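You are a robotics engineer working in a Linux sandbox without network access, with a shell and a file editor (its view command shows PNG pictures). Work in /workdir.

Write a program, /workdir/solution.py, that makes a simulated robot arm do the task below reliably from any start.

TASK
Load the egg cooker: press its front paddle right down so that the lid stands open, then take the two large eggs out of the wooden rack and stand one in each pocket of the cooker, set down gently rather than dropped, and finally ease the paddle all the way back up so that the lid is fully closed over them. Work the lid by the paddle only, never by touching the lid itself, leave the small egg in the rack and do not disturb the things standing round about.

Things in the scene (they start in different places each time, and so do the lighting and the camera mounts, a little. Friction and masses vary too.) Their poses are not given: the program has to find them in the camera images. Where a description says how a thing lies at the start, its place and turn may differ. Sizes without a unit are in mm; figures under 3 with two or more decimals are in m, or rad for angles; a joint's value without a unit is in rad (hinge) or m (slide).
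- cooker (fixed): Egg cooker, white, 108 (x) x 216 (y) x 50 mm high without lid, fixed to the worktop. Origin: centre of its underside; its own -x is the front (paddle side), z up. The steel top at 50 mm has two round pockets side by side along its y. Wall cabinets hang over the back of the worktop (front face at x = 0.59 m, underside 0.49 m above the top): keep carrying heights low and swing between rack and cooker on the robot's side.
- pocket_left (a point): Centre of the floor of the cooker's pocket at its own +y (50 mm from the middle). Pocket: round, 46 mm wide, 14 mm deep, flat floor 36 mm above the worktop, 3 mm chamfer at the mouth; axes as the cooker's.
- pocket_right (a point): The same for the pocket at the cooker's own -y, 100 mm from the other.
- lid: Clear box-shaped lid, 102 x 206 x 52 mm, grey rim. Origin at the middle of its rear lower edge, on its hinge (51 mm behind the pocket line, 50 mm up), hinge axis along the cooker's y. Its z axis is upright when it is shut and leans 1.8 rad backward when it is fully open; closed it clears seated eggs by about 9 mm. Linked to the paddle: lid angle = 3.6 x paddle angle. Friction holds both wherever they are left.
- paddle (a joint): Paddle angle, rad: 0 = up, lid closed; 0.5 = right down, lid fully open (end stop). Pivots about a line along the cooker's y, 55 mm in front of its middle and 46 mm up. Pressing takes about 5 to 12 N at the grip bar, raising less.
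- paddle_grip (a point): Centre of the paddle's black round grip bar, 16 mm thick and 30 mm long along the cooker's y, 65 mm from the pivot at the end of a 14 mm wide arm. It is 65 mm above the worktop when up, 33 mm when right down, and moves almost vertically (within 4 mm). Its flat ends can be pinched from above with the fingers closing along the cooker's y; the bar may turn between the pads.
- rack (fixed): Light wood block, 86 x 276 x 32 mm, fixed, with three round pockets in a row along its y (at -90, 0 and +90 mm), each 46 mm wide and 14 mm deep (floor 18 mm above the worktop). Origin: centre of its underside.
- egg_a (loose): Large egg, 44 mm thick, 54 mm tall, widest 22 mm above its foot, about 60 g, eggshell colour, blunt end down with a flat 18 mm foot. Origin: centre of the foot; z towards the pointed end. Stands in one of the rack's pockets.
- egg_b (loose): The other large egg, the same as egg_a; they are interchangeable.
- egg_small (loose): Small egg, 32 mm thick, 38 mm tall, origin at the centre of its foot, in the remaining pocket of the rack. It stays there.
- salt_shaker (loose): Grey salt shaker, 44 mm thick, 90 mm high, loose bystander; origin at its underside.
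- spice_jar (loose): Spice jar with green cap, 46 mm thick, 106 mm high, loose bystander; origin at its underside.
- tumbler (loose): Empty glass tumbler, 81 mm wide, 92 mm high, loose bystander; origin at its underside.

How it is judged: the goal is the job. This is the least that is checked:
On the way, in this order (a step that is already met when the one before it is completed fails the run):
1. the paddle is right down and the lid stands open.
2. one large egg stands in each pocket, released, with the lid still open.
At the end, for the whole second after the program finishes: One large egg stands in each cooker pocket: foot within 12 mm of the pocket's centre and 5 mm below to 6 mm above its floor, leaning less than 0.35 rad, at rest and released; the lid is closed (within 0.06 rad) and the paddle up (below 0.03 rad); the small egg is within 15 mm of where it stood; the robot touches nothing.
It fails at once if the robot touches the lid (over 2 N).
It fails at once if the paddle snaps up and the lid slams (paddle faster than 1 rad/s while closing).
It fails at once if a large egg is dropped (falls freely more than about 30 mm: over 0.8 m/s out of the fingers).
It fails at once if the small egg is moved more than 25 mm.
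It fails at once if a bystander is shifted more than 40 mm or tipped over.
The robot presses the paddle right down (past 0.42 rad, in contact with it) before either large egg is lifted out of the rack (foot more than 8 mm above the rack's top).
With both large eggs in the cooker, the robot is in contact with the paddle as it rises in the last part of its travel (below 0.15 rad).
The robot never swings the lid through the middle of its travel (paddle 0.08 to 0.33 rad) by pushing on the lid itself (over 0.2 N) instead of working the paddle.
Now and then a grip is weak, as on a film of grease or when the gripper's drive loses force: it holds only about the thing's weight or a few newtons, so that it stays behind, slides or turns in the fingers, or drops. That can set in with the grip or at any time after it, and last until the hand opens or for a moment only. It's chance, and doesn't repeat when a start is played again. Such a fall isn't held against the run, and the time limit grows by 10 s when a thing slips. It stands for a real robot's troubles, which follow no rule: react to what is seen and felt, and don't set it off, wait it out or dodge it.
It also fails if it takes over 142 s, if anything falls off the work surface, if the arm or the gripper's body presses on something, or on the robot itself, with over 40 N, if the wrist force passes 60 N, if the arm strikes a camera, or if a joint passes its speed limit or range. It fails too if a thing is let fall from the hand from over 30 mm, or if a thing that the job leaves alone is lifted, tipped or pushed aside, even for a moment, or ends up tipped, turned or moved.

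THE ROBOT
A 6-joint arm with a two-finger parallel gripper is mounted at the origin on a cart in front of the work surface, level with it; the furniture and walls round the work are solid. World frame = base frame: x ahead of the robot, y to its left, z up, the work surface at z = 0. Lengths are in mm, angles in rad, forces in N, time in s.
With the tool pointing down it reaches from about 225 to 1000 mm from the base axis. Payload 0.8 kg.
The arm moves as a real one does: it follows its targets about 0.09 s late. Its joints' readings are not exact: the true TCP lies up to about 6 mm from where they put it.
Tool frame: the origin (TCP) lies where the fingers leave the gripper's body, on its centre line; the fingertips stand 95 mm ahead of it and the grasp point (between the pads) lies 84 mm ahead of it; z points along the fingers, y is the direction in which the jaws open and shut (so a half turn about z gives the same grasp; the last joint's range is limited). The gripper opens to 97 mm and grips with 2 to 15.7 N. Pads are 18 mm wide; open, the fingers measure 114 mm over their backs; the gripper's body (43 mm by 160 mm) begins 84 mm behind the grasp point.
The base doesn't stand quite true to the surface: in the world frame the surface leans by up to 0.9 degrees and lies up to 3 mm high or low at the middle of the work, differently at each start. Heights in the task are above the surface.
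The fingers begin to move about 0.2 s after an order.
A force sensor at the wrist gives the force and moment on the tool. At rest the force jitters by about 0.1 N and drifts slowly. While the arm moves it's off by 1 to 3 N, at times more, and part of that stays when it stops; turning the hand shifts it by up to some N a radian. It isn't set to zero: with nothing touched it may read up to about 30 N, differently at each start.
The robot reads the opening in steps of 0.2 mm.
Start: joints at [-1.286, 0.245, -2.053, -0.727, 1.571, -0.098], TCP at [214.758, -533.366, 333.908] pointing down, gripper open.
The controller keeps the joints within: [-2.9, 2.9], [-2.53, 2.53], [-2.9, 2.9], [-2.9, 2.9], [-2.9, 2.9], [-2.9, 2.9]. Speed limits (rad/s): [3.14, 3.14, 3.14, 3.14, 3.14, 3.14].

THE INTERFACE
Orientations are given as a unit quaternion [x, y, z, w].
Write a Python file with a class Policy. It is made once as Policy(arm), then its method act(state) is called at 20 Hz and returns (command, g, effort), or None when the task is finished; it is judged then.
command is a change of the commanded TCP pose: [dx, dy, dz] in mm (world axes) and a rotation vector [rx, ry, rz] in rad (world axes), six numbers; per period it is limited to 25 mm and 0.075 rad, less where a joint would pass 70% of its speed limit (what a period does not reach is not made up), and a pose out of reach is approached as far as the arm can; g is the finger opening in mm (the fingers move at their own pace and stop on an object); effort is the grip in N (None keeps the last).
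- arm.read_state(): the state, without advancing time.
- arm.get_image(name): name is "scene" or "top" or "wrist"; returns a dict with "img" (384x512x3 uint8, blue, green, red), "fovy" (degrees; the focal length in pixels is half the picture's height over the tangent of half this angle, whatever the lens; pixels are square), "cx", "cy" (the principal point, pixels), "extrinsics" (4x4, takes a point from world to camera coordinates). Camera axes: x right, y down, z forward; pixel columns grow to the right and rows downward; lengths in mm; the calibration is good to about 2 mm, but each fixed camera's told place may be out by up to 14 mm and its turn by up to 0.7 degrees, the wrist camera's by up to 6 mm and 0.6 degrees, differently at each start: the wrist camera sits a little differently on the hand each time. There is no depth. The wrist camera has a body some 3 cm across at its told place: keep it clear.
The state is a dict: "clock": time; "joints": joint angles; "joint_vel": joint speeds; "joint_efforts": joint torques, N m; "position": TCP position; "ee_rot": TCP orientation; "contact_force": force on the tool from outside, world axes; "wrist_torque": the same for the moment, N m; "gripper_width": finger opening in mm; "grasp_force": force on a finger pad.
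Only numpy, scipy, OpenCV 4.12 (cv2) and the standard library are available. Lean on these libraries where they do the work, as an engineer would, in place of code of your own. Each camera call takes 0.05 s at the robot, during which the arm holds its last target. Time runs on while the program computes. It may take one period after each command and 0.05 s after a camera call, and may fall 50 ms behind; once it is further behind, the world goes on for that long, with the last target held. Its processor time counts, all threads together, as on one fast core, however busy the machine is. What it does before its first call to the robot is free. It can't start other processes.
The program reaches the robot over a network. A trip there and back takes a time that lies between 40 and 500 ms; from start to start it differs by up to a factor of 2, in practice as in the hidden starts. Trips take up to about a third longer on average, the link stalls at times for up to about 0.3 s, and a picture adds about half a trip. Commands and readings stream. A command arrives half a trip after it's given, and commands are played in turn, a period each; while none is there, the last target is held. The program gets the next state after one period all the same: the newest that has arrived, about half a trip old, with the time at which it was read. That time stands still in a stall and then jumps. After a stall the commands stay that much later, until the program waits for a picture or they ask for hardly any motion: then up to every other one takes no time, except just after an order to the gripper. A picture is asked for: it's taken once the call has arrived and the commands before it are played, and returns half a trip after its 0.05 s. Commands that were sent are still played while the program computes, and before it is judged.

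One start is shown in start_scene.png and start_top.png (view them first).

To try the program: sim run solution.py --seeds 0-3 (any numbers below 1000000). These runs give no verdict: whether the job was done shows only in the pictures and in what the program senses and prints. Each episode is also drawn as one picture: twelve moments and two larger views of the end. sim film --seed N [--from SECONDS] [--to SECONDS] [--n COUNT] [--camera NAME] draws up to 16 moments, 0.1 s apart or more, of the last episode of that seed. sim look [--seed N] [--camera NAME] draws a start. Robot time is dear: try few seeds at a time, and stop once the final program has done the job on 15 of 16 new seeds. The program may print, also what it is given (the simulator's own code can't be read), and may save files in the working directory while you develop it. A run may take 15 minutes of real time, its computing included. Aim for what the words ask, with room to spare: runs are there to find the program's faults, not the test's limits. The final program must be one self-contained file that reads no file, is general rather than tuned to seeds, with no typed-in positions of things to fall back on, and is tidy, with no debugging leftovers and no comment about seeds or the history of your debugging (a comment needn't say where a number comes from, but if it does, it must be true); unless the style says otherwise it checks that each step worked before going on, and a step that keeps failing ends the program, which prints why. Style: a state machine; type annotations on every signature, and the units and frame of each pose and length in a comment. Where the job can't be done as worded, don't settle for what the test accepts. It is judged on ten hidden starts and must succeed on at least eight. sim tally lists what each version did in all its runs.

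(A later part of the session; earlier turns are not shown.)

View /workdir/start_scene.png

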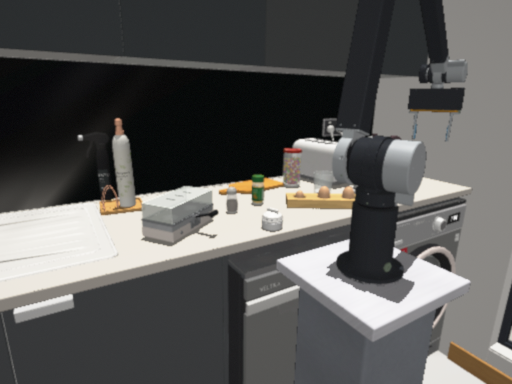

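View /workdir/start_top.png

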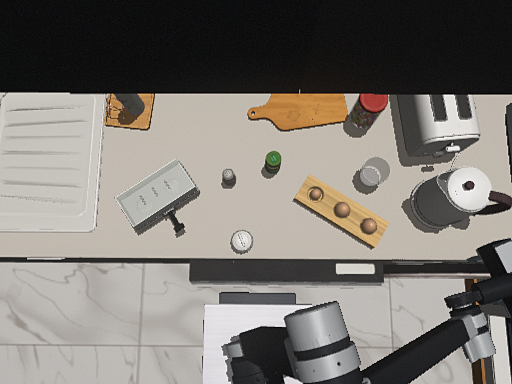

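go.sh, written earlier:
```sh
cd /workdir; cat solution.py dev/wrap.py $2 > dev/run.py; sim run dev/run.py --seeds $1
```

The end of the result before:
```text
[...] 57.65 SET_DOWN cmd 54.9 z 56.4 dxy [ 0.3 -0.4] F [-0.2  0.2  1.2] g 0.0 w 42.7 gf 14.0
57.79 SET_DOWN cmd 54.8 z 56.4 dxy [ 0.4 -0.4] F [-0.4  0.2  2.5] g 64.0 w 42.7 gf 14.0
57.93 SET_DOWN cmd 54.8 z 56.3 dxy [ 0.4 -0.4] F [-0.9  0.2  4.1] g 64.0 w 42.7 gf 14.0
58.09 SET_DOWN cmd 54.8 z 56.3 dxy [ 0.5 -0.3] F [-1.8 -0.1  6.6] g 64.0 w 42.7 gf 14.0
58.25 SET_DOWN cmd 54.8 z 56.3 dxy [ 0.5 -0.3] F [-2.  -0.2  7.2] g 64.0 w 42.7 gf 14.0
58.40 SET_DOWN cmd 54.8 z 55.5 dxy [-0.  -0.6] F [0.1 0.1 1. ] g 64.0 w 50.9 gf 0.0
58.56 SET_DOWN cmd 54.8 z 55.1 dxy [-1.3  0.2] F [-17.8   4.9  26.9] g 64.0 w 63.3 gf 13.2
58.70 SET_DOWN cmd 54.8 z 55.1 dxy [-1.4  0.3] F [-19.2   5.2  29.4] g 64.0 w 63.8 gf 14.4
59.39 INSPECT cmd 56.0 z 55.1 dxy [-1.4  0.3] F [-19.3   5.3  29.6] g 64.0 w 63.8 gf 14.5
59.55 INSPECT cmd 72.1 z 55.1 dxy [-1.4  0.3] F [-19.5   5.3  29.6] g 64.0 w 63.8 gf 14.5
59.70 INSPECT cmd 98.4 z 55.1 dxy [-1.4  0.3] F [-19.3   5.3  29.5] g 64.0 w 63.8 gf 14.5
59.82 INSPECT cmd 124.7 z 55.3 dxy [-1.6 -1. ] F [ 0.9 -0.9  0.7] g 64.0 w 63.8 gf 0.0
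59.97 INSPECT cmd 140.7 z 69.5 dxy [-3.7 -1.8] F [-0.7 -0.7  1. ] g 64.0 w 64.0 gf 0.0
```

```bash
cd /workdir/dev; python3 - <<'E'
from ed import edit
edit(('''        self.egg = robot.tool() @ self.held
''','''        self.egg = robot.tool() @ self.held
        # Take the overshoot back while letting go, or the fingertips sink onto the pocket's rim.
        robot.opening = JAWS_EGG
        yield from robot.move(raised(robot.hand, 2.5))
'''),
('''        if robot.holds(40, 58) and robot.state["grasp_force"] > GRIP / 2:
''','''        squeeze = robot.state["grasp_force"]  # N
        if robot.holds(40, 58) and squeeze > GRIP / 2:
'''),
('"the grip on the egg did not hold"','f"the grip on the egg ({squeeze:.1f} N) is not secure"'))
E
sh go.sh 405-406; cd ..; grep -h "END SET" data/466.64.txt data/460.41.txt | cut -c1-30; python3 dev/tr.py 466.64 35 42 3 | grep SET | tail -14
```

```text
seed 405: ran (80.34 s, 0.88 s of it while the program computed)
  peaks (forces smoothed over 0.04 s; joint_speed as a share of its limit): {'wrist_N': 19.5, 'joint_speed': 0.31}
  printed:
     48.2 s  the grip on the egg (4.6 N) is not secure
     78.8 s  done: both eggs stand in the cooker and the lid is shut
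    id 460.41
seed 406: ran (79.48 s, 0.78 s of it while the program computed)
  peaks (forces smoothed over 0.04 s; joint_speed as a share of its limit): {'wrist_N': 22.43, 'joint_speed': 0.3}
  printed:
     77.9 s  done: both eggs stand in the cooker and the lid is shut
    id 466.64
seed 405 drawn, picture: /workdir/pics/film_55_405.png
seed 406 drawn, picture: /workdir/pics/film_55_406.png
2 run
   END SET_DOWN peakF=7.9 padd
   END SET_DOWN peakF=6.9 padd
   END SET_DOWN peakF=6.2 padd
   END SET_DOWN peakF=6.5 padd
37.58 SET_DOWN cmd 61.1 z 62.8 dxy [-0.1 -0. ] F [-0.5 -0.2 -0.2] g 0.0 w 43.1 gf 14.0
37.69 SET_DOWN cmd 60.9 z 62.4 dxy [-0.1 -0.1] F [-0.2 -0.2 -0.1] g 0.0 w 43.1 gf 14.0
37.87 SET_DOWN cmd 60.7 z 62.2 dxy [-0.1 -0. ] F [-0.5 -0.1  0.2] g 0.0 w 43.1 gf 14.0
38.01 SET_DOWN cmd 60.5 z 62.0 dxy [-0.1 -0. ] F [-0.3 -0.1  0. ] g 0.0 w 43.1 gf 14.0
38.18 SET_DOWN cmd 60.2 z 61.9 dxy [-0.  0.] F [-0.2 -0.2  0.5] g 0.0 w 43.1 gf 14.0
38.33 SET_DOWN cmd 60.0 z 61.9 dxy [ 0.3 -0.2] F [-0.7  0.1  1.9] g 0.0 w 43.1 gf 14.0
38.44 SET_DOWN cmd 61.3 z 61.9 dxy [ 0.3 -0.2] F [-1.  -0.   3.1] g 64.0 w 43.1 gf 14.0
38.61 SET_DOWN cmd 62.5 z 61.8 dxy [ 0.4 -0.2] F [-1.5 -0.6  5.7] g 64.0 w 43.1 gf 14.0
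38.77 SET_DOWN cmd 62.5 z 61.8 dxy [ 0.5 -0.2] F [-1.7 -1.1  7.1] g 64.0 w 43.1 gf 14.0
38.93 SET_DOWN cmd 62.5 z 61.8 dxy [ 0.5 -0.1] F [-2.  -1.   7.6] g 64.0 w 43.1 gf 14.0
39.06 SET_DOWN cmd 62.5 z 61.5 dxy [ 0.3 -0.3] F [-0.2 -0.5  0.4] g 64.0 w 45.5 gf 0.0
39.15 SET_DOWN cmd 62.5 z 60.9 dxy [-0.1 -0.6] F [-0.3 -0.2  0.8] g 64.0 w 56.8 gf 0.0
39.38 SET_DOWN cmd 62.5 z 60.9 dxy [ 0.3 -1.2] F [ 0.6 -3.4  6.3] g 64.0 w 63.8 gf 2.9
39.49 SET_DOWN cmd 62.5 z 60.9 dxy [ 0.3 -1.2] F [ 0.4 -3.4  6.6] g 64.0 w 64.0 gf 2.9
```

```bash
cd /workdir; python3 dev/tr.py 460.41 47.6 49.0 1
```

```text
47.67 PICK cmd 37.3 z 38.0 dxy [ 0.1 -0.2] F [0. 0. 0.] g 0.0 w 44.4 gf 0.2
47.73 PICK cmd 37.3 z 38.0 dxy [ 0.1 -0.2] F [-0.6 -1.7  0.7] g 0.0 w 42.7 gf 14.0
47.77 PICK cmd 37.3 z 38.0 dxy [ 0.1 -0.2] F [-0.6 -1.6  0.5] g 0.0 w 42.7 gf 14.0
47.83 PICK cmd 37.3 z 38.0 dxy [ 0.1 -0.2] F [-0.6 -1.6  0.6] g 0.0 w 42.7 gf 14.0
47.83 PICK cmd 37.3 z 38.0 dxy [ 0.1 -0.2] F [-0.7 -1.5  0.6] g 0.0 w 42.7 gf 14.0
47.88 PICK cmd 37.3 z 38.0 dxy [ 0.1 -0.2] F [-0.7 -1.7  0.5] g 0.0 w 42.9 gf 5.6
47.97 PICK cmd 37.3 z 38.0 dxy [ 0.1 -0.2] F [-0.7 -1.7  0.7] g 0.0 w 43.1 gf 4.6
48.01 PICK cmd 37.3 z 38.0 dxy [ 0.1 -0.2] F [-0.6 -1.5  0.4] g 0.0 w 43.1 gf 4.6
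48.06 PICK cmd 37.3 z 38.0 dxy [ 0.1 -0.2] F [-0.7 -1.7  0.6] g 0.0 w 43.1 gf 4.6
48.12 PICK cmd 37.3 z 38.0 dxy [ 0.1 -0.2] F [-0.7 -1.7  0.6] g 0.0 w 43.1 gf 4.6
48.17 PICK cmd 37.3 z 38.0 dxy [ 0.1 -0.2] F [-0.6 -1.7  0.6] g 0.0 w 43.1 gf 4.6
48.22 PICK cmd 37.3 z 38.0 dxy [ 0.1 -0.2] F [-0.6 -1.6  0.7] g 0.0 w 43.1 gf 4.6
48.25 PICK cmd 37.3 z 38.0 dxy [ 0.1 -0.2] F [-0.5 -1.7  0.7] g 64.0 w 43.1 gf 4.6
48.33 PICK cmd 37.3 z 38.0 dxy [ 0.1 -0.2] F [-0.6 -1.6  0.6] g 64.0 w 43.1 gf 4.6
48.38 PICK cmd 37.3 z 38.0 dxy [ 0.1 -0.2] F [-0.7 -1.6  0.8] g 64.0 w 43.1 gf 4.6
48.43 PICK cmd 37.3 z 38.0 dxy [ 0.1 -0.2] F [-0.6 -1.6  0.6] g 64.0 w 43.1 gf 4.6
48.47 PICK cmd 37.3 z 38.0 dxy [ 0.1 -0.2] F [-0.5 -1.5  0.6] g 64.0 w 43.1 gf 4.6
48.52 PICK cmd 37.3 z 38.0 dxy [ 0.1 -0.2] F [-0.6 -1.6  0.6] g 64.0 w 43.1 gf 4.6
48.58 PICK cmd 37.3 z 38.0 dxy [ 0.1 -0.2] F [-0.7 -1.7  0.6] g 64.0 w 43.1 gf 4.6
48.60 PICK cmd 37.3 z 38.0 dxy [ 0.1 -0.2] F [-0.7 -1.7  0.6] g 64.0 w 43.1 gf 4.6
48.65 PICK cmd 37.3 z 38.0 dxy [ 0.1 -0.2] F [-0.7 -1.6  0.8] g 64.0 w 43.1 gf 4.6
48.73 PICK cmd 37.3 z 38.0 dxy [ 0.1 -0.2] F [-0.6 -1.7  0.7] g 64.0 w 43.1 gf 4.6
48.78 PICK cmd 37.3 z 38.0 dxy [ 0.1 -0.2] F [-0.6 -1.7  0.7] g 64.0 w 43.7 gf 0.0
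48.83 PICK cmd 37.3 z 38.0 dxy [ 0.1 -0.2] F [-0.7 -1.7  0.6] g 64.0 w 48.1 gf 0.0
48.88 PICK cmd 37.3 z 38.0 dxy [ 0.1 -0.2] F [-0.6 -1.7  0.7] g 64.0 w 54.4 gf 0.0
48.91 PICK cmd 37.3 z 38.0 dxy [ 0.1 -0.2] F [-0.6 -1.7  0.7] g 64.0 w 57.9 gf 0.0
48.93 PICK cmd 37.3 z 38.0 dxy [ 0.1 -0.2] F [-0.5 -1.7  0.7] g 64.0 w 60.3 gf 0.0
48.98 PICK cmd 37.3 z 38.0 dxy [ 0.1 -0.2] F [-0.7 -1.5  0.7] g 64.0 w 62.7 gf 0.0
```

```bash
cd /workdir/dev; python3 - <<'E'
from ed import edit
edit(('''        # Take the overshoot back while letting go, or the fingertips sink onto the pocket's rim.
        robot.opening = JAWS_EGG
        yield from robot.move(raised(robot.hand, 2.5))
''','''        # Let go and rise a little before opening wide, or the fingertips scrape the pocket's rim.
        yield from robot.jaws(robot.state["gripper_width"] + 6)
        yield from robot.move(raised(robot.hand, 5))
'''))
E
sh go.sh 401; cd ..; grep -h "END SET" $(ls -t data/*.txt|head -1) | cut -c1-30; awk 'length>100' solution.py; python3 -m pyflakes solution.py; sed -n '/^class Policy/,$p' solution.py
```

```text
seed 401: ran (78.77 s, 0.91 s of it while the program computed)
  peaks (forces smoothed over 0.04 s; joint_speed as a share of its limit): {'wrist_N': 24.08, 'joint_speed': 0.27}
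  printed:
     77.2 s  done: both eggs stand in the cooker and the lid is shut
    id 445.43
seed 401 drawn, picture: /workdir/pics/film_56_401.png
1 run
   END SET_DOWN peakF=7.7 padd
   END SET_DOWN peakF=9.4 padd
class Policy:
    """State machine: each state checks its own result and returns the next state."""

    def __init__(self, arm: Any) -> None:
        cv2.setNumThreads(1)
        self.robot = Robot(arm)
        self.home: Hand = np.zeros(6)  # start pose, out of the top camera's way
        self.rack: Frame = np.eye(4)
        self.cooker: Frame = np.eye(4)
        self.paddle = 0.0  # rad, as last seen
        self.top: Optional[View] = None  # the top camera's first picture
        self.top_error = np.zeros(3)  # mm, world: where it shows things less where they are
        self.clutter = np.zeros((1, 1))  # mask over that picture
        self.top_colours = self.colours = Colours(0.0, 0.0)  # top and wrist camera
        self.small_egg = np.zeros(3)  # mm, world
        self.leads: list[Array] = []  # mm, world: where to look for large eggs, best first
        self.loaded: set[int] = set()  # indices of the COOKER_SEATS that hold a standing egg
        self.egg: Frame = np.eye(4)  # the egg to be picked
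        self.held: Frame = np.eye(4)  # the egg in the fingers, tool frame
        self.steps = self.run()

    def act(self, state: dict[str, Any]) -> Optional[tuple[Array, float, float]]:
        """One period: TCP change (mm and rad, world), opening (mm) and grip (N)."""
        self.robot.state = state
        command = next(self.steps, None)
        return None if command is None else (command, self.robot.opening, GRIP)

    def run(self) -> Steps:
        """Run the states until the job is done or one of them keeps failing."""
        state, visits = State.SURVEY, Counter()
        try:
            while state is not State.DONE:
                visits[state] += 1
                if visits[state] > MAX_VISITS.get(state, DEFAULT_MAX_VISITS):
                    raise Failure("too many attempts")
                state = yield from getattr(self, state.name.lower())()
            self.say("done: both eggs stand in the cooker and the lid is shut")
        except Failure as failure:
            self.say(f"giving up in {state.name}: {failure}")

    def say(self, message: str) -> None:
        """Print a message with the robot's time."""
        print(f"{self.robot.state['clock']:5.1f} s  {message}")

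    # States

    def survey(self) -> Steps:
        """Find the rack, the cooker and whatever else stands about, from above."""
        self.top = self.robot.top_view()
        self.home = self.robot.hand = hand_of(self.robot.tool(), 0.0)
        self.rack, self.cooker = find_rack(self.top), find_cooker(self.top)
        self.top_colours = learn_colours(self.top, self.rack)
        self.clutter = find_clutter(self.top, (self.rack[:3, 3] + self.cooker[:3, 3]) / 2)
        viewpoint = hand_at(self.rack, RACK_VIEWPOINT)
        yield from self.robot.move(viewpoint, bow=(0, 0, abs(self.home[2] - viewpoint[2]) / 4))
        return State.MEASURE_RACK

    def measure_rack(self) -> Steps:
        """Calibrate the wrist camera, measure the rack and tell the eggs apart."""
        yield from self.robot.travel(hand_at(self.rack, RACK_VIEWPOINT))
        yield from self.robot.wait(0.6)
        if not self.robot.calibrate():
            self.say("the finger pads are not seen clearly")
            return State.MEASURE_RACK
        view = yield from self.robot.look()
        rack, quality = fit_pose([(view, view.yellow.clip(0.1, 0.5))], RACK, self.rack,
                                 (20, 20, 6, 0.01, 0.01, 0.05), (50, 30, 12, 5, 2))
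        if quality < 0.8:
            self.say("the rack's outline is not seen clearly")
            return State.MEASURE_RACK
        error = self.rack[:3, 3] - rack[:3, 3]
        self.top_error += error
        self.cooker[:3, 3] -= error
        self.rack, self.colours = rack, learn_colours(view, rack)
        seats = apply(rack, RACK_SEATS)
        scales = np.array([egg_scale(view, self.colours, seat) for seat in seats])
        if (scales > 0.9).sum() != 2:
            self.say("the rack does not show exactly two large eggs")
            return State.MEASURE_RACK
        self.small_egg = seats[scales.argmin()]
        self.leads = sorted(seats[scales > 0.9], key=lambda seat: apart(seat, self.cooker[:3, 3]))
        return State.MEASURE_COOKER

    def measure_cooker(self) -> Steps:
        """Measure the cooker by the outline of its shut lid, from squarely above it."""
        view = yield from self.view_cooker()
        cooker, quality = fit_pose([(view, -view.yellow.clip(-0.1, 0.2))], LID, self.cooker,
                                   (15, 15, 6, 0.01, 0.01, 0.08), (50, 30, 12, 5, 2))
        if quality < 0.75:
            self.say("the lid's outline is not seen clearly")
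        moved = apart(cooker[:3, 3], self.cooker[:3, 3])
        if quality > 0.3:
            self.cooker = cooker
        return State.OPEN_LID if quality >= 0.75 and moved < 5 else State.MEASURE_COOKER

    def open_lid(self) -> Steps:
        """Press the grip bar down to its end stop with the closed fingertips."""
        def on_bar(angle: float) -> Hand:
            rolled = BAR_RADIUS * (PADDLE_DOWN / 2 - angle)  # the bar rolls under the fingertips
            return hand_at(self.cooker,
                           bar_centre(angle) + [rolled, 0, BAR_RADIUS + FINGERTIP - PINCH])

        robot = self.robot
        robot.opening = 0.0
        yield from robot.travel(on_bar(self.paddle))
        yield from robot.jaws(0.0)
        unloaded = np.array(robot.state["contact_force"])
        yield from robot.move(raised(on_bar(self.paddle), 6))
        yield from robot.move(on_bar(self.paddle), SLOW)
        if not (yield from self.swing_paddle(on_bar, PADDLE_DOWN - 0.03, unloaded)):
            yield from robot.creep(-7, 5)
        yield from robot.rise()
        yield from robot.jaws(JAWS_EGG)
        return State.INSPECT

    def inspect(self) -> Steps:
        """Check that the lid stands open and the loaded eggs stand; choose what comes next."""
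        view = yield from self.view_cooker()
        if not self.read_paddle(view):
            return State.INSPECT
        if self.paddle < PADDLE_DOWN - 0.06:
            self.say(f"the paddle is only down to {self.paddle:.2f} rad")
            return State.OPEN_LID
        seats = apply(self.cooker, COOKER_SEATS)
        self.loaded = {k for k in self.loaded if egg_scale(view, self.colours, seats[k]) > 0.9}
        if len(self.loaded) == len(seats):
            return State.CLOSE_LID
        self.leads[:0] = [egg for egg in self.loose_eggs(view, self.colours)
                          if within(COOKER, local(self.cooker, egg), (0, 0, 50))]
        return State.FIND_EGG

    def find_egg(self) -> Steps:
        """Look at the next lead and measure the large egg nearest to it."""
        if not self.leads:
            return State.SEARCH
        lead = self.leads.pop(0)
        spot = frame((*lead[:2], 0), (0, 0, self.support(lead)[1]))
        yield from self.robot.travel(hand_at(spot, (-15, 0, CARRY_HEIGHT)))
        view = yield from self.robot.look()
        seat = min(apply(self.rack, RACK_SEATS), key=lambda point: apart(point, lead))
        if apart(seat, lead) < 30 < apart(seat, self.small_egg):
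            self.egg, quality = fit_egg([view], self.colours, frame(seat), 2, 0.1)
            if quality > 0.7 and lean(self.egg[:3, 2]) < 0.15:
                self.egg = frame((*self.egg[:2, 3], seat[2]))
                self.leads = [other for other in self.leads if apart(other, seat) > 30]
                return State.PICK
        centres = self.loose_eggs(view, self.colours)
        if not centres:
            self.say("no large egg where one was expected")
            return State.FIND_EGG
        centre = min(centres, key=lambda point: apart(point, lead))
        self.leads = [other for other in self.leads if apart(other, centre) > 30]
        if apart(centre, lead) > 30:
            self.leads.insert(0, centre)
            return State.FIND_EGG
        yield from self.robot.move(hand_at(spot, (-60, -75, CARRY_HEIGHT + 15)))
        views = [view, (yield from self.robot.look())]
        self.egg, quality = fit_stray_egg(views, self.colours, centre)
        if quality < 0.7:
            self.say("the egg is hidden or still rolling")
            self.leads.insert(0, centre)
            return State.FIND_EGG
        return State.INSPECT if self.note_seated(self.egg) else State.PICK

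    def search(self) -> Steps:
        """Move out of the top camera's way and look for a lost egg."""
        yield from self.robot.move(raised(self.robot.hand, self.home[2] - self.robot.hand[2]))
        yield from self.robot.move(self.home)
        spots = self.loose_eggs(self.robot.top_view(), self.top_colours, self.top_error)
        lookalikes = [spot for spot in self.loose_eggs(self.top, self.top_colours, self.top_error)
                      if not within(RACK, local(self.rack, spot), (0, 0, 50))]
        self.leads = [spot for spot in spots
                      if all(apart(spot, other) > 30 for other in lookalikes)]
        if self.leads:
            yield from self.robot.move(hand_at(self.rack, (*RACK_VIEWPOINT[:2], self.home[2])))
        else:
            self.say("the missing egg is nowhere to be seen")
        return State.FIND_EGG

    def pick(self) -> Steps:
        """Grip the egg at its widest, lift it a little and see that it has come along."""
        robot, grasp = self.robot, self.plan_grasp()
        self.leads.insert(0, self.egg[:3, 3])
        robot.opening = JAWS_EGG
        yield from robot.travel(grasp)
        yield from robot.jaws(JAWS_EGG)
        yield from robot.move(raised(grasp, 45))
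        blocked = robot.pushed(7)
        if (yield from robot.move(raised(grasp, 5), 45, blocked)):
            self.say("something is in the fingers' way")
            return State.FIND_EGG
        touching = robot.pushed(3, np.array([0, 0, 1]))
        yield from robot.move(grasp, SLOW / 2, touching)
        yield from robot.wait(0.5)
        if touching():
            yield from robot.move(raised(robot.hand, 1.5))
        yield from robot.jaws(0.0)
        gripped = np.linalg.inv(robot.tool()) @ self.egg
        squeeze = robot.state["grasp_force"]  # N
        if robot.holds(40, 58) and squeeze > GRIP / 2:
            yield from robot.move(raised(robot.hand, 10), 2 * SLOW)
            self.held = gripped
            yield from self.measure_held_egg()
            slid = float(np.linalg.norm(self.held[:3, 3] - gripped[:3, 3]))
            if slid < 4 and robot.holds(40, 58):
                self.leads.pop(0)
                return State.CARRY
            yield from robot.move(raised(robot.hand, min(0.0, slid - 9)), SLOW, robot.pushed(4))
        self.say(f"the grip on the egg ({squeeze:.1f} N) is not secure")
        yield from robot.jaws(JAWS_EGG)
        return State.FIND_EGG

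    def carry(self) -> Steps:
        """Take the egg to just above a free pocket, swinging round on the robot's side."""
        def gone() -> bool:
            return not self.robot.holds(36, 58)

        goal = self.plan_release()
        above = raised(goal, CARRY_HEIGHT - goal[2])
        middle = np.r_[(self.robot.hand[:2] + goal[:2]) / 2, 0]
        bow = -0.12 * apart(self.robot.hand, goal) * middle / np.linalg.norm(middle)
        lost = ((yield from self.robot.rise(gone))
                or (yield from self.robot.move(above, stop=gone, bow=bow))
                or (yield from self.robot.move(raised(goal, 15), stop=gone)))
        return State.LOST_EGG if lost else State.SET_DOWN

    def set_down(self) -> Steps:
        """Lower the egg until the pocket bears it, let go and see that it stands."""
        robot = self.robot
        yield from self.measure_held_egg()
        if not robot.holds(36, 58):
            return State.LOST_EGG
        goal = self.plan_release()
        if not (yield from robot.move(raised(goal, 1.5), SLOW, robot.pushed(5))):
            yield from robot.creep(-7, 1.5)
        self.egg = robot.tool() @ self.held
        # Let go and rise a little before opening wide, or the fingertips scrape the pocket's rim.
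        yield from robot.jaws(robot.state["gripper_width"] + 6)
        yield from robot.move(raised(robot.hand, 5))
        yield from robot.jaws(JAWS_EGG)
        view = yield from robot.look()
        egg, quality = fit_egg([view], self.colours, self.egg, 3, 0.2)
        if quality < 0.6 or not self.note_seated(egg):
            self.say("the egg does not stand properly in its pocket")
        return State.INSPECT

    def lost_egg(self) -> Steps:
        """Open the empty hand and look first where the egg left it."""
        self.say("the egg slipped out of the fingers")
        self.leads.insert(0, apply(self.robot.tool(), (0, 0, PINCH)))
        self.robot.opening = JAWS_EGG
        yield from self.robot.rise()
        return State.FIND_EGG

    def close_lid(self) -> Steps:
        """Pinch the ends of the grip bar and ease it up to its end stop."""
        def at_bar(angle: float) -> Hand:
            return hand_at(self.cooker, bar_centre(angle) - [0, 0, 7])

        robot = self.robot
        robot.opening = JAWS_BAR
        unloaded = np.array(robot.state["contact_force"])
        yield from robot.travel(at_bar(self.paddle))
        yield from robot.move(at_bar(self.paddle), FAST / 2)
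        yield from robot.jaws(0.0)
        if not robot.holds(26, 34):
            self.say("the fingers missed the grip bar")
        elif not (yield from self.swing_paddle(at_bar, 0.0, unloaded)):
            yield from robot.creep(7, 4)
        yield from robot.jaws(JAWS_EGG)
        return State.CONFIRM

    def confirm(self) -> Steps:
        """See from above that the lid is shut."""
        hand = self.robot.hand
        yield from self.robot.move(raised(hand, COOKER_VIEWPOINT[2] - hand[2]))
        if not self.read_paddle((yield from self.view_cooker())):
            return State.CONFIRM
        if self.paddle > 0.01:
            self.say(f"the paddle is only up to {self.paddle:.2f} rad")
            return State.CLOSE_LID
        return State.DONE

    # Steps and measurements that the states share

    def view_cooker(self) -> Steps:
        """Go above the cooker and return the wrist camera's view of it."""
        yield from self.robot.rise()
        self.robot.opening = JAWS_WIDE
        yield from self.robot.move(hand_at(self.cooker, COOKER_VIEWPOINT))
        return (yield from self.robot.look())

    def read_paddle(self, view: View) -> bool:
        """Update the paddle's angle from a view; returns whether it could be seen."""
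        angle = paddle_angle(view, self.cooker)
        if angle is None:
            self.say("neither the lid nor the grip bar is seen clearly")
            return False
        self.paddle = angle
        return True

    def swing_paddle(self, hand_for: Callable[[float], Hand], goal: float,
                     unloaded: Array) -> Steps:
        """Lead the paddle along its arc to an angle (rad); returns whether it jammed.

        The hand yields sideways to any force beyond the `unloaded` reading (N, world).
        """
        def path() -> Iterator[Hand]:
            count = int(abs(goal - self.paddle) / PADDLE_SPEED / PERIOD) + 2
            give = np.zeros(6)
            for angle in np.linspace(self.paddle, goal, count):
                load = self.robot.state["contact_force"] - unloaded
                give[:2] = np.clip(give[:2] + SIDE_GIVE * PERIOD * load[:2], -3, 3)
                yield hand_for(angle) + give

        return (yield from self.robot.follow(path(), self.robot.pushed(22)))

    def measure_held_egg(self) -> Steps:
        """Update how the egg sits in the fingers, in case it has slid or turned."""
        view = yield from self.robot.look()
        tool = self.robot.tool()
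        egg, quality = fit_egg([view], self.colours, tool @ self.held, 4, 0.2)
        if quality > 0.5:
            self.held = np.linalg.inv(tool) @ egg

    def note_seated(self, egg: Frame) -> bool:
        """Count a cooker pocket as loaded if this egg stands in it; returns whether it does."""
        for k, seat in enumerate(apply(self.cooker, COOKER_SEATS)):
            if np.linalg.norm(egg[:3, 3] - seat) < 6 and lean(egg[:3, 2]) < 0.22:
                self.loaded.add(k)
                return True
        return False

    def settled_eggs(self) -> list[Array]:
        """Centres (mm, world) of the eggs that are to stay where they are."""
        return [self.small_egg, *apply(self.cooker, COOKER_SEATS)[sorted(self.loaded)]]

    def loose_eggs(self, view: View, colours: Colours, error: ArrayLike = 0.0) -> list[Array]:
        """Rough centres (mm, world) of the eggs in a view that are still to be loaded."""
        centres = []
        for spot in spot_eggs(view, colours, self.small_egg[2]):
            height = self.support(spot - error)[0] + 0.7 * EGG_WAIST
            centre = view.unproject(view.project(spot), height) - error
            settled = any(apart(centre, other) < 25 for other in self.settled_eggs())
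            if within(FETCH_AREA, centre) and not settled:
                centres.append(centre)
        return centres

    def support(self, point: Array) -> tuple[float, float]:
        """World z (mm) of the surface under a world point, and the natural hand yaw (rad) there."""
        for thing, box, top in ((self.rack, RACK, RACK_TOP), (self.cooker, COOKER, COOKER_TOP)):
            x, y, _ = local(thing, point)
            if within(box, np.array([x, y, top / 2])):
                return apply(thing, (x, y, top))[2], bearing(thing[:3, 0])
        return (self.rack[2, 3] + self.cooker[2, 3]) / 2, bearing(point)

    def obstruction(self, hand: Hand) -> float:
        """Penalty for the open hand overlapping known things (heavy) or other clutter (light)."""
        points = apply(tool_frame(hand), HAND_POINTS)
        on_rack, on_cooker = local(self.rack, points), local(self.cooker, points)
        solid = (within(RACK, on_rack, (3, 3, 0)) | within(COOKER, on_cooker, (3, 3, 0))
                 | within(OPEN_LID, on_cooker, 8) | within(PADDLE_SPACE, on_cooker, (3, 3, 25)))
        for egg in self.settled_eggs() + self.leads:
            solid |= within(EGG, points - egg, 4)
        known = within(RACK, on_rack, (25, 25, 200)) | within(COOKER, on_cooker, (30, 30, 200))
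        clutter = sample(self.clutter, self.top.project(points + self.top_error))
        return 10.0 * solid.sum() + 0.15 * clutter[~known & (points[:, 2] < 112)].sum()

    def plan_grasp(self) -> Hand:
        """The unobstructed grasp from which the egg can be stood up straightest."""
        centre, axis = self.egg[:3, 3], self.egg[:3, 2]
        floor, natural = self.support(centre)
        options = []
        turns, pitches = np.linspace(-2.5, 2.5, 41), (0, 0.3, -0.3, -0.5, -0.7)  # rad
        for turn, pitch in itertools.product(turns, pitches):
            hand = np.r_[centre, natural + turn, pitch, 0]
            tool = tool_frame(hand)
            lift = max(0.0, floor + 1 - apply(tool, FINGERTIPS)[:, 2].min())
            too_shallow = pitch != 0 and lift > 3
            forearm_low = tool[:2, 2] @ centre[:2] > 0.3 * np.linalg.norm(centre[:2])
            wrist_at_limit = abs(hand[3] - bearing(centre)) > 2.6 - 0.4 * abs(pitch)
            if too_shallow or forearm_low or wrist_at_limit:
                continue
            held_axis = axis @ tool[:3, :3]
            release = tool_frame(np.r_[0, 0, 0, 0, righting_tilt(held_axis)])
            cost = (lean(release[:3, :3] @ held_axis) + 0.3 * abs(held_axis[1]) + 0.05 * abs(turn)
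                    + 0.2 * abs(pitch) + self.obstruction(raised(hand, lift)))
            options.append((cost, raised(hand, lift)))
        cost, hand = min(options, key=lambda option: option[0])
        if cost >= 10:
            raise Failure("the egg lies where the fingers cannot get round it")
        return hand

    def plan_release(self) -> Hand:
        """The hand pose that stands the held egg in the first free pocket."""
        seat = COOKER_SEATS[min({0, 1} - self.loaded)]
        hand = hand_at(self.cooker, seat)
        if lean(-self.held[:3, 2]) > 0.1:
            hand[4:] = righting_tilt(self.held[:3, 2])
        hand[:3] += apply(self.cooker, seat) - apply(tool_frame(hand), self.held[:3, 3])
        tips = local(self.cooker, apply(tool_frame(hand), FINGERTIPS))
        return raised(hand, max(0.0, COOKER_TOP - tips[:, 2].min()))
```

```bash
cd /workdir/dev; python3 - <<'E'
from ed import edit
edit(("return not self.robot.holds(36, 58)","return not self.robot.holds(*ANY_HOLD)"),
("if not robot.holds(36, 58)","if not robot.holds(*ANY_HOLD)"),
("if robot.holds(40, 58) and","if robot.holds(*FULL_HOLD) and"),("and robot.holds(40, 58):","and robot.holds(*FULL_HOLD):"),
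("FINGERTIPS = ","FULL_HOLD, ANY_HOLD = (41, 58), (15, 58)  # openings on an egg's widest part, on any part of it\nFINGERTIPS = "),
("EGG = egg_surface()","EGG_POINT = 32.0  # height of the pointed end above the widest section\nEGG = egg_surface()"),
("(EGG_RADIUS * np.cos(t), (32 if","(EGG_RADIUS * np.cos(t),\n              (EGG_POINT if"),
('''        lost = ((yield from self.robot.rise(gone))
                or (yield from self.robot.move(above, stop=gone, bow=bow))
                or (yield from self.robot.move(raised(goal, 15), stop=gone)))
        return State.LOST_EGG if lost else State.SET_DOWN
''','''        if ((yield from self.robot.rise(gone))
                or (yield from self.robot.move(above, stop=gone, bow=bow))):
            return State.LOST_EGG
        if not self.robot.holds(*FULL_HOLD):
            self.say("the egg has slid in the fingers")
            yield from self.measure_held_egg()
        lost = yield from self.robot.move(raised(self.plan_release(), 15), stop=gone)
        return State.LOST_EGG if lost else State.SET_DOWN
'''),
("self.held = gripped\n","self.held = gripped.copy()\n"),
('''        tool = self.robot.tool()
        egg, quality''','''        tool, width = self.robot.tool(), self.robot.state["gripper_width"]
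        if width < FULL_HOLD[0]:  # the fingertips are on its tapering end
            self.held[2, 3] = FINGERTIP + EGG_POINT * np.sqrt(1 - (width / 2 / EGG_RADIUS) ** 2)
        egg, quality'''))
E
cd ..; awk 'length>100' solution.py; python3 -m pyflakes solution.py; (sim run solution.py --seeds 500-503; sim run solution.py --seeds 504-507) | sed 's/(forces.*limit)//' | grep -v -e drawn -e printed:
```

```text
seed 500: ran (84.07 s, 0.85 s of it while the program computed)
  peaks : {'wrist_N': 26.18, 'joint_speed': 0.31}
     82.5 s  done: both eggs stand in the cooker and the lid is shut
seed 501: ran (82.66 s, 0.92 s of it while the program computed)
  peaks : {'wrist_N': 20.03, 'joint_speed': 0.34}
     81.1 s  done: both eggs stand in the cooker and the lid is shut
seed 502: ran (80.9 s, 0.92 s of it while the program computed)
  peaks : {'wrist_N': 21.37, 'joint_speed': 0.31}
     79.4 s  done: both eggs stand in the cooker and the lid is shut
seed 503: ran (78.11 s, 0.95 s of it while the program computed)
  peaks : {'wrist_N': 18.31, 'joint_speed': 0.29}
     76.7 s  done: both eggs stand in the cooker and the lid is shut
4 run
seed 504: ran (79.82 s, 0.7 s of it while the program computed)
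  peaks : {'wrist_N': 20.53, 'joint_speed': 0.31}
     78.3 s  done: both eggs stand in the cooker and the lid is shut
seed 505: ran (82.19 s, 0.84 s of it while the program computed)
  peaks : {'wrist_N': 21.01, 'joint_speed': 0.31}
     27.0 s  the grip on the egg (6.3 N) is not secure
     80.8 s  done: both eggs stand in the cooker and the lid is shut
seed 506: ran (74.82 s, 0.82 s of it while the program computed)
  peaks : {'wrist_N': 18.23, 'joint_speed': 0.28}
     73.4 s  done: both eggs stand in the cooker and the lid is shut
seed 507: ran (84.38 s, 0.74 s of it while the program computed)
  peaks : {'wrist_N': 21.77, 'joint_speed': 0.31}
     82.8 s  done: both eggs stand in the cooker and the lid is shut
4 run
```

```bash
cd /workdir; (sim run solution.py --seeds 508-511; sim run solution.py --seeds 512-515) | sed 's/(forces.*limit)//' | grep -v -e drawn -e printed:; python3 - <<'E'
import cv2,glob,numpy as np
for n,a in (('m',500),('m2',508)):
    I=[cv2.putText(cv2.resize(cv2.imread(glob.glob(f'pics/film_*_{s}.png')[0])[675:],None,fx=.75,fy=.75),str(s),(380,25),0,.8,(0,0,255),2) for s in range(a,a+8)]
    cv2.imwrite(f'dev/{n}.png',np.vstack([np.hstack(I[i:i+2]) for i in range(0,8,2)]))
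E
sim tally
```

View /workdir/dev/m.png

View /workdir/dev/m2.png

```text
seed 508: ran (75.03 s, 0.87 s of it while the program computed)
  peaks : {'wrist_N': 17.57, 'joint_speed': 0.3}
     73.5 s  done: both eggs stand in the cooker and the lid is shut
seed 509: ran (75.96 s, 0.88 s of it while the program computed)
  peaks : {'wrist_N': 21.01, 'joint_speed': 0.28}
     74.5 s  done: both eggs stand in the cooker and the lid is shut
seed 510: ran (92.9 s, 0.66 s of it while the program computed)
  peaks : {'wrist_N': 21.71, 'joint_speed': 0.33}
     30.6 s  the grip on the egg (1.9 N) is not secure
     91.4 s  done: both eggs stand in the cooker and the lid is shut
seed 511: ran (78.76 s, 0.73 s of it while the program computed)
  peaks : {'wrist_N': 20.36, 'joint_speed': 0.27}
     77.2 s  done: both eggs stand in the cooker and the lid is shut
4 run
seed 512: ran (82.4 s, 0.94 s of it while the program computed)
  peaks : {'wrist_N': 16.58, 'joint_speed': 0.3}
     49.5 s  the grip on the egg (2.4 N) is not secure
     80.9 s  done: both eggs stand in the cooker and the lid is shut
seed 513: ran (85.45 s, 1.02 s of it while the program computed)
  peaks : {'wrist_N': 22.88, 'joint_speed': 0.25}
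     83.9 s  done: both eggs stand in the cooker and the lid is shut
seed 514: ran (81.67 s, 0.78 s of it while the program computed)
  peaks : {'wrist_N': 19.83, 'joint_speed': 0.31}
     80.2 s  done: both eggs stand in the cooker and the lid is shut
seed 515: ran (90.34 s, 0.92 s of it while the program computed)
  peaks : {'wrist_N': 22.51, 'joint_speed': 0.38}
     29.8 s  the grip on the egg (1.9 N) is not secure
     88.8 s  done: both eggs stand in the cooker and the lid is shut
4 run
versions 1-8: 20 runs
version 9, dev/run.py: 1 runs, on seeds 5; peak wrist force 29 N, highest fall 0 mm, largest shift of a thing to be left alone 0 mm
version 10, dev/run.py: 1 runs, on seeds 1; peak wrist force 24 N, highest fall 85 mm, largest shift of a thing to be left alone 1 mm
version 11, solution.py: 8 runs, on seeds 100-107; peak wrist force 36 N, highest fall 0 mm, largest shift of a thing to be left alone 1 mm
version 12, dev/run.py: 1 runs, on seeds 104; peak wrist force 1 N, highest fall 0 mm, largest shift of a thing to be left alone 0 mm
version 13, solution.py: 8 runs, on seeds 300-307; peak wrist force 32 N, highest fall 0 mm, largest shift of a thing to be left alone 1 mm
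version 14, dev/run.py: 1 runs, on seeds 301; peak wrist force 13 N, highest fall 0 mm, largest shift of a thing to be left alone 1 mm
version 15, solution.py: 10 runs, on seeds 222,301,400-407; peak wrist force 45 N, highest fall 0 mm, largest shift of a thing to be left alone 1 mm
version 16, dev/run.py: 1 runs, on seeds 104; peak wrist force 22 N, highest fall 59 mm, largest shift of a thing to be left alone 0 mm
version 17, dev/run.py: 2 runs, on seeds 405-406; peak wrist force 39 N, highest fall 0 mm, largest shift of a thing to be left alone 0 mm
version 18, dev/run.py: 2 runs, on seeds 405-406; peak wrist force 22 N, highest fall 0 mm, largest shift of a thing to be left alone 0 mm
version 19, dev/run.py: 1 runs, on seeds 401; peak wrist force 24 N, highest fall 0 mm, largest shift of a thing to be left alone 1 mm
version 20, solution.py as it stands: 16 runs, on seeds 500-515; peak wrist force 26 N, highest fall 0 mm, largest shift of a thing to be left alone 1 mm
```

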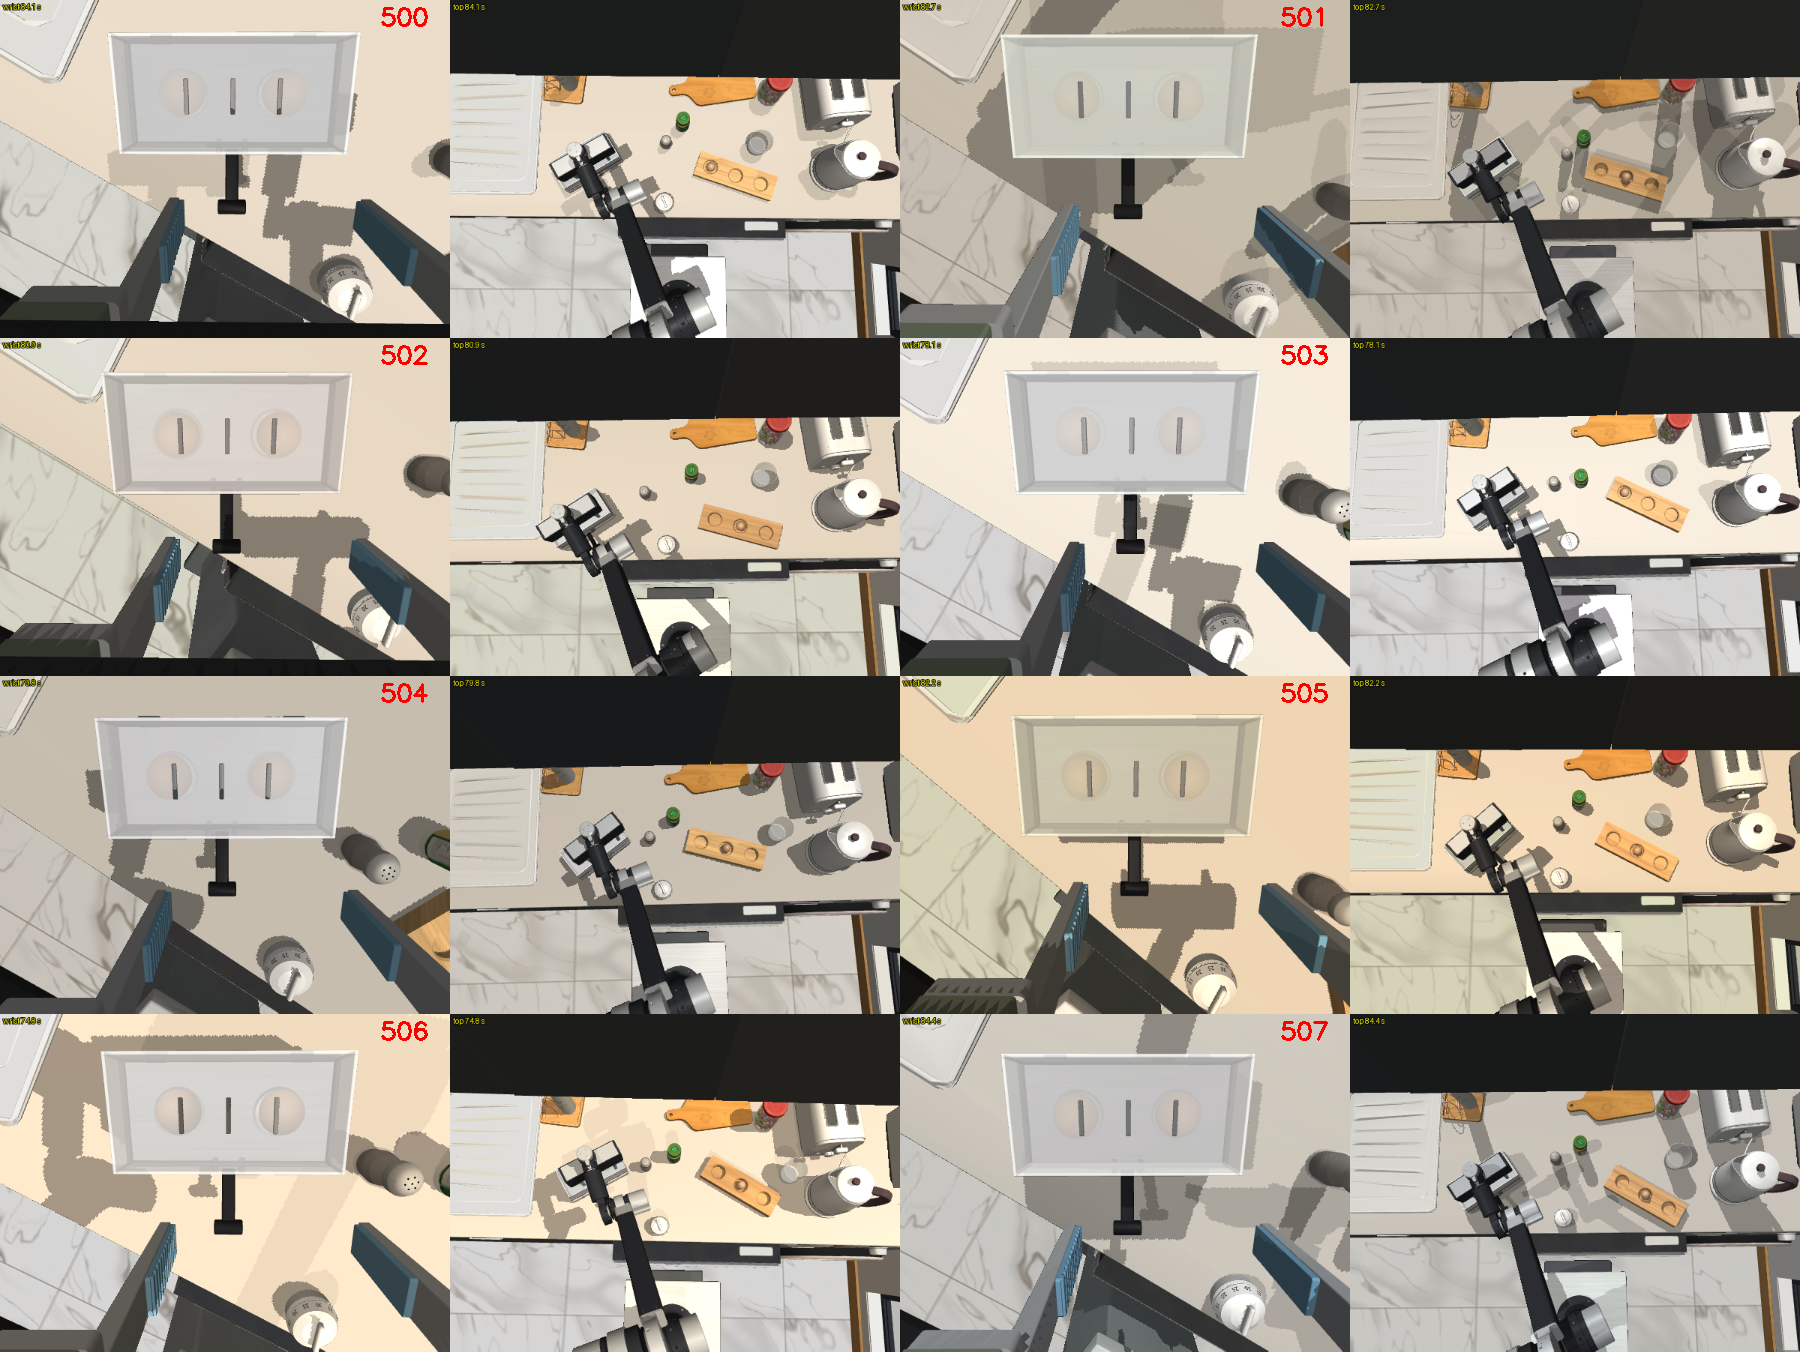

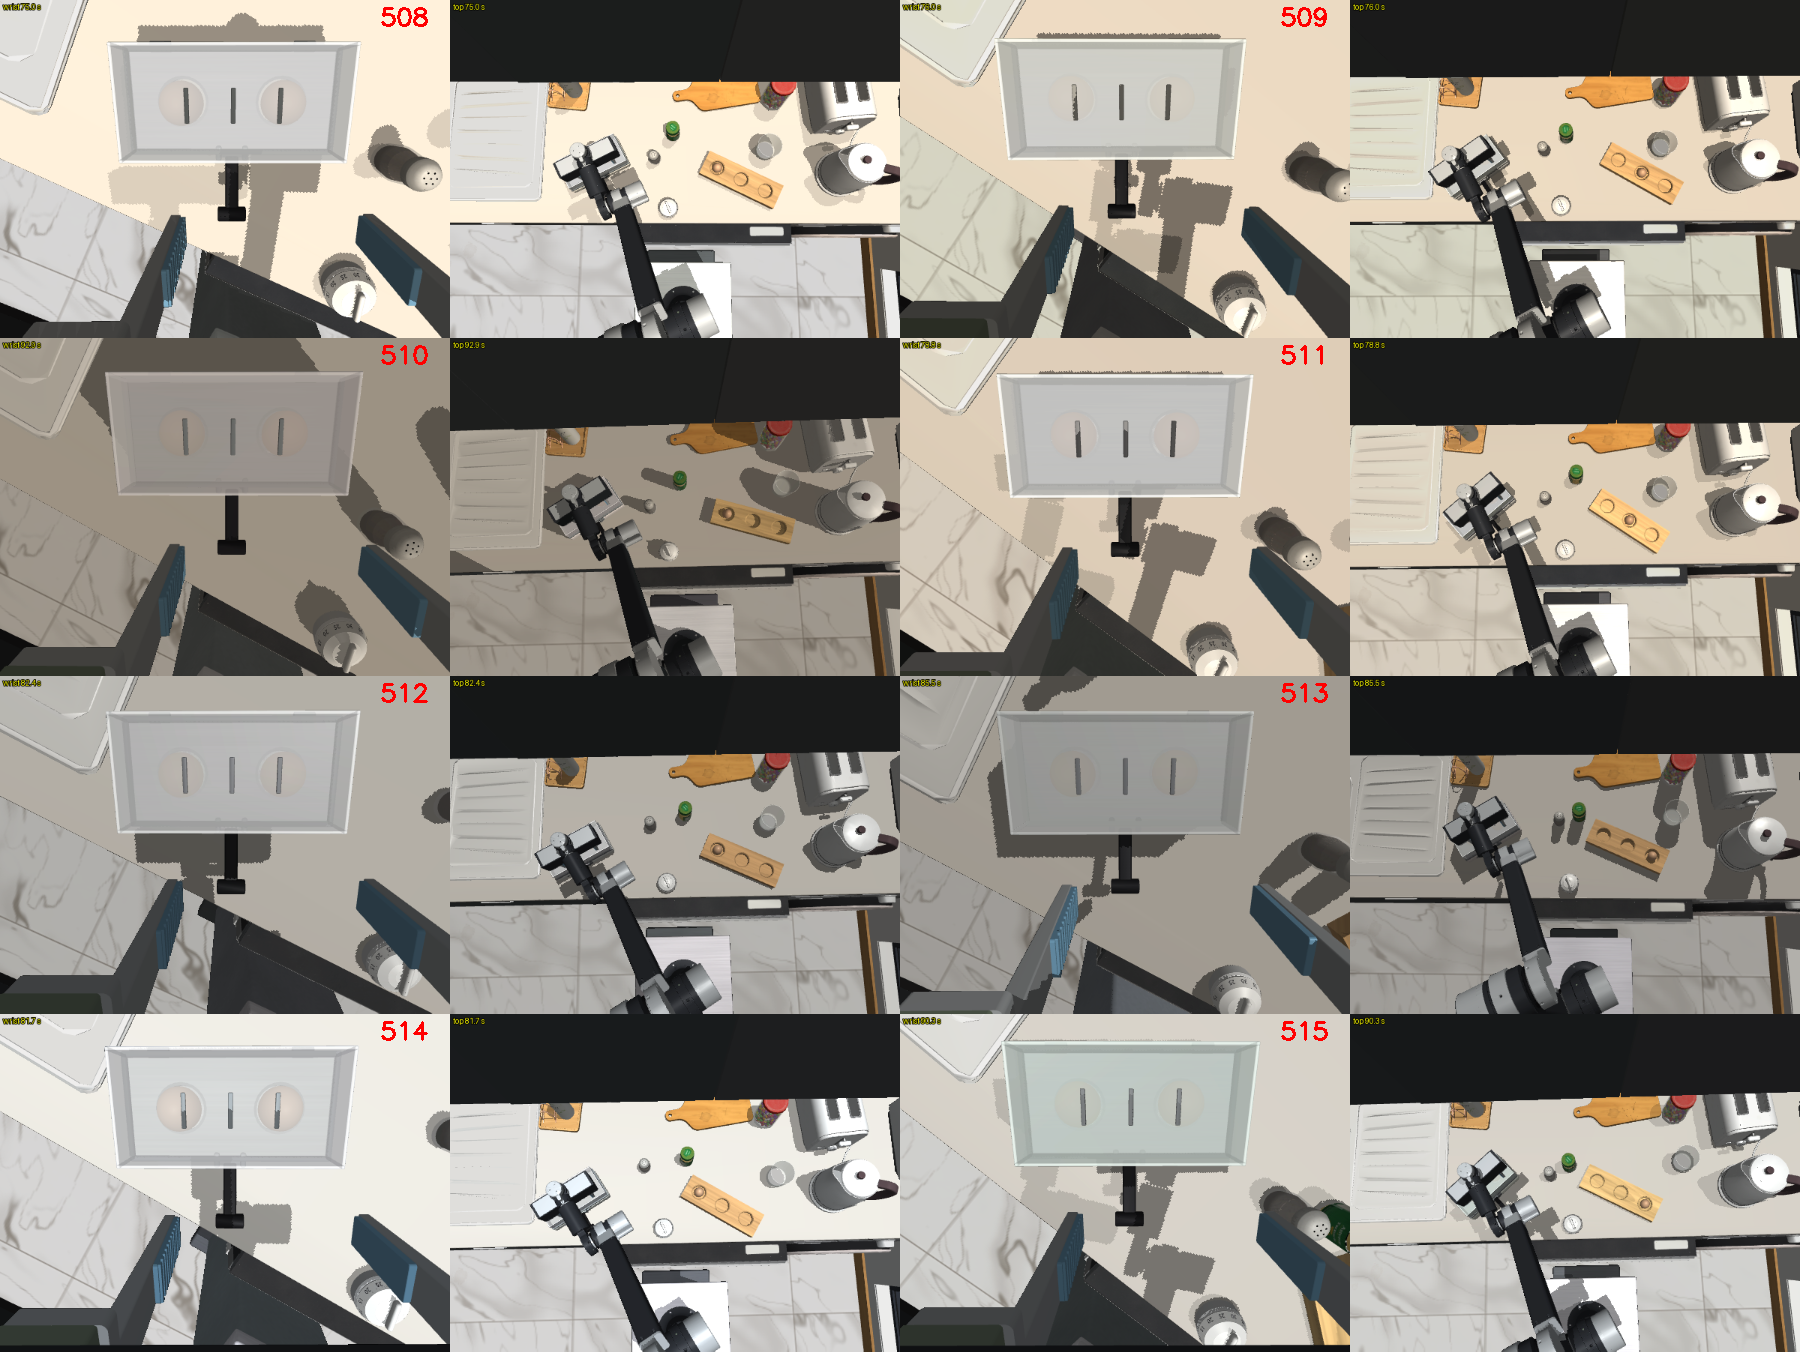

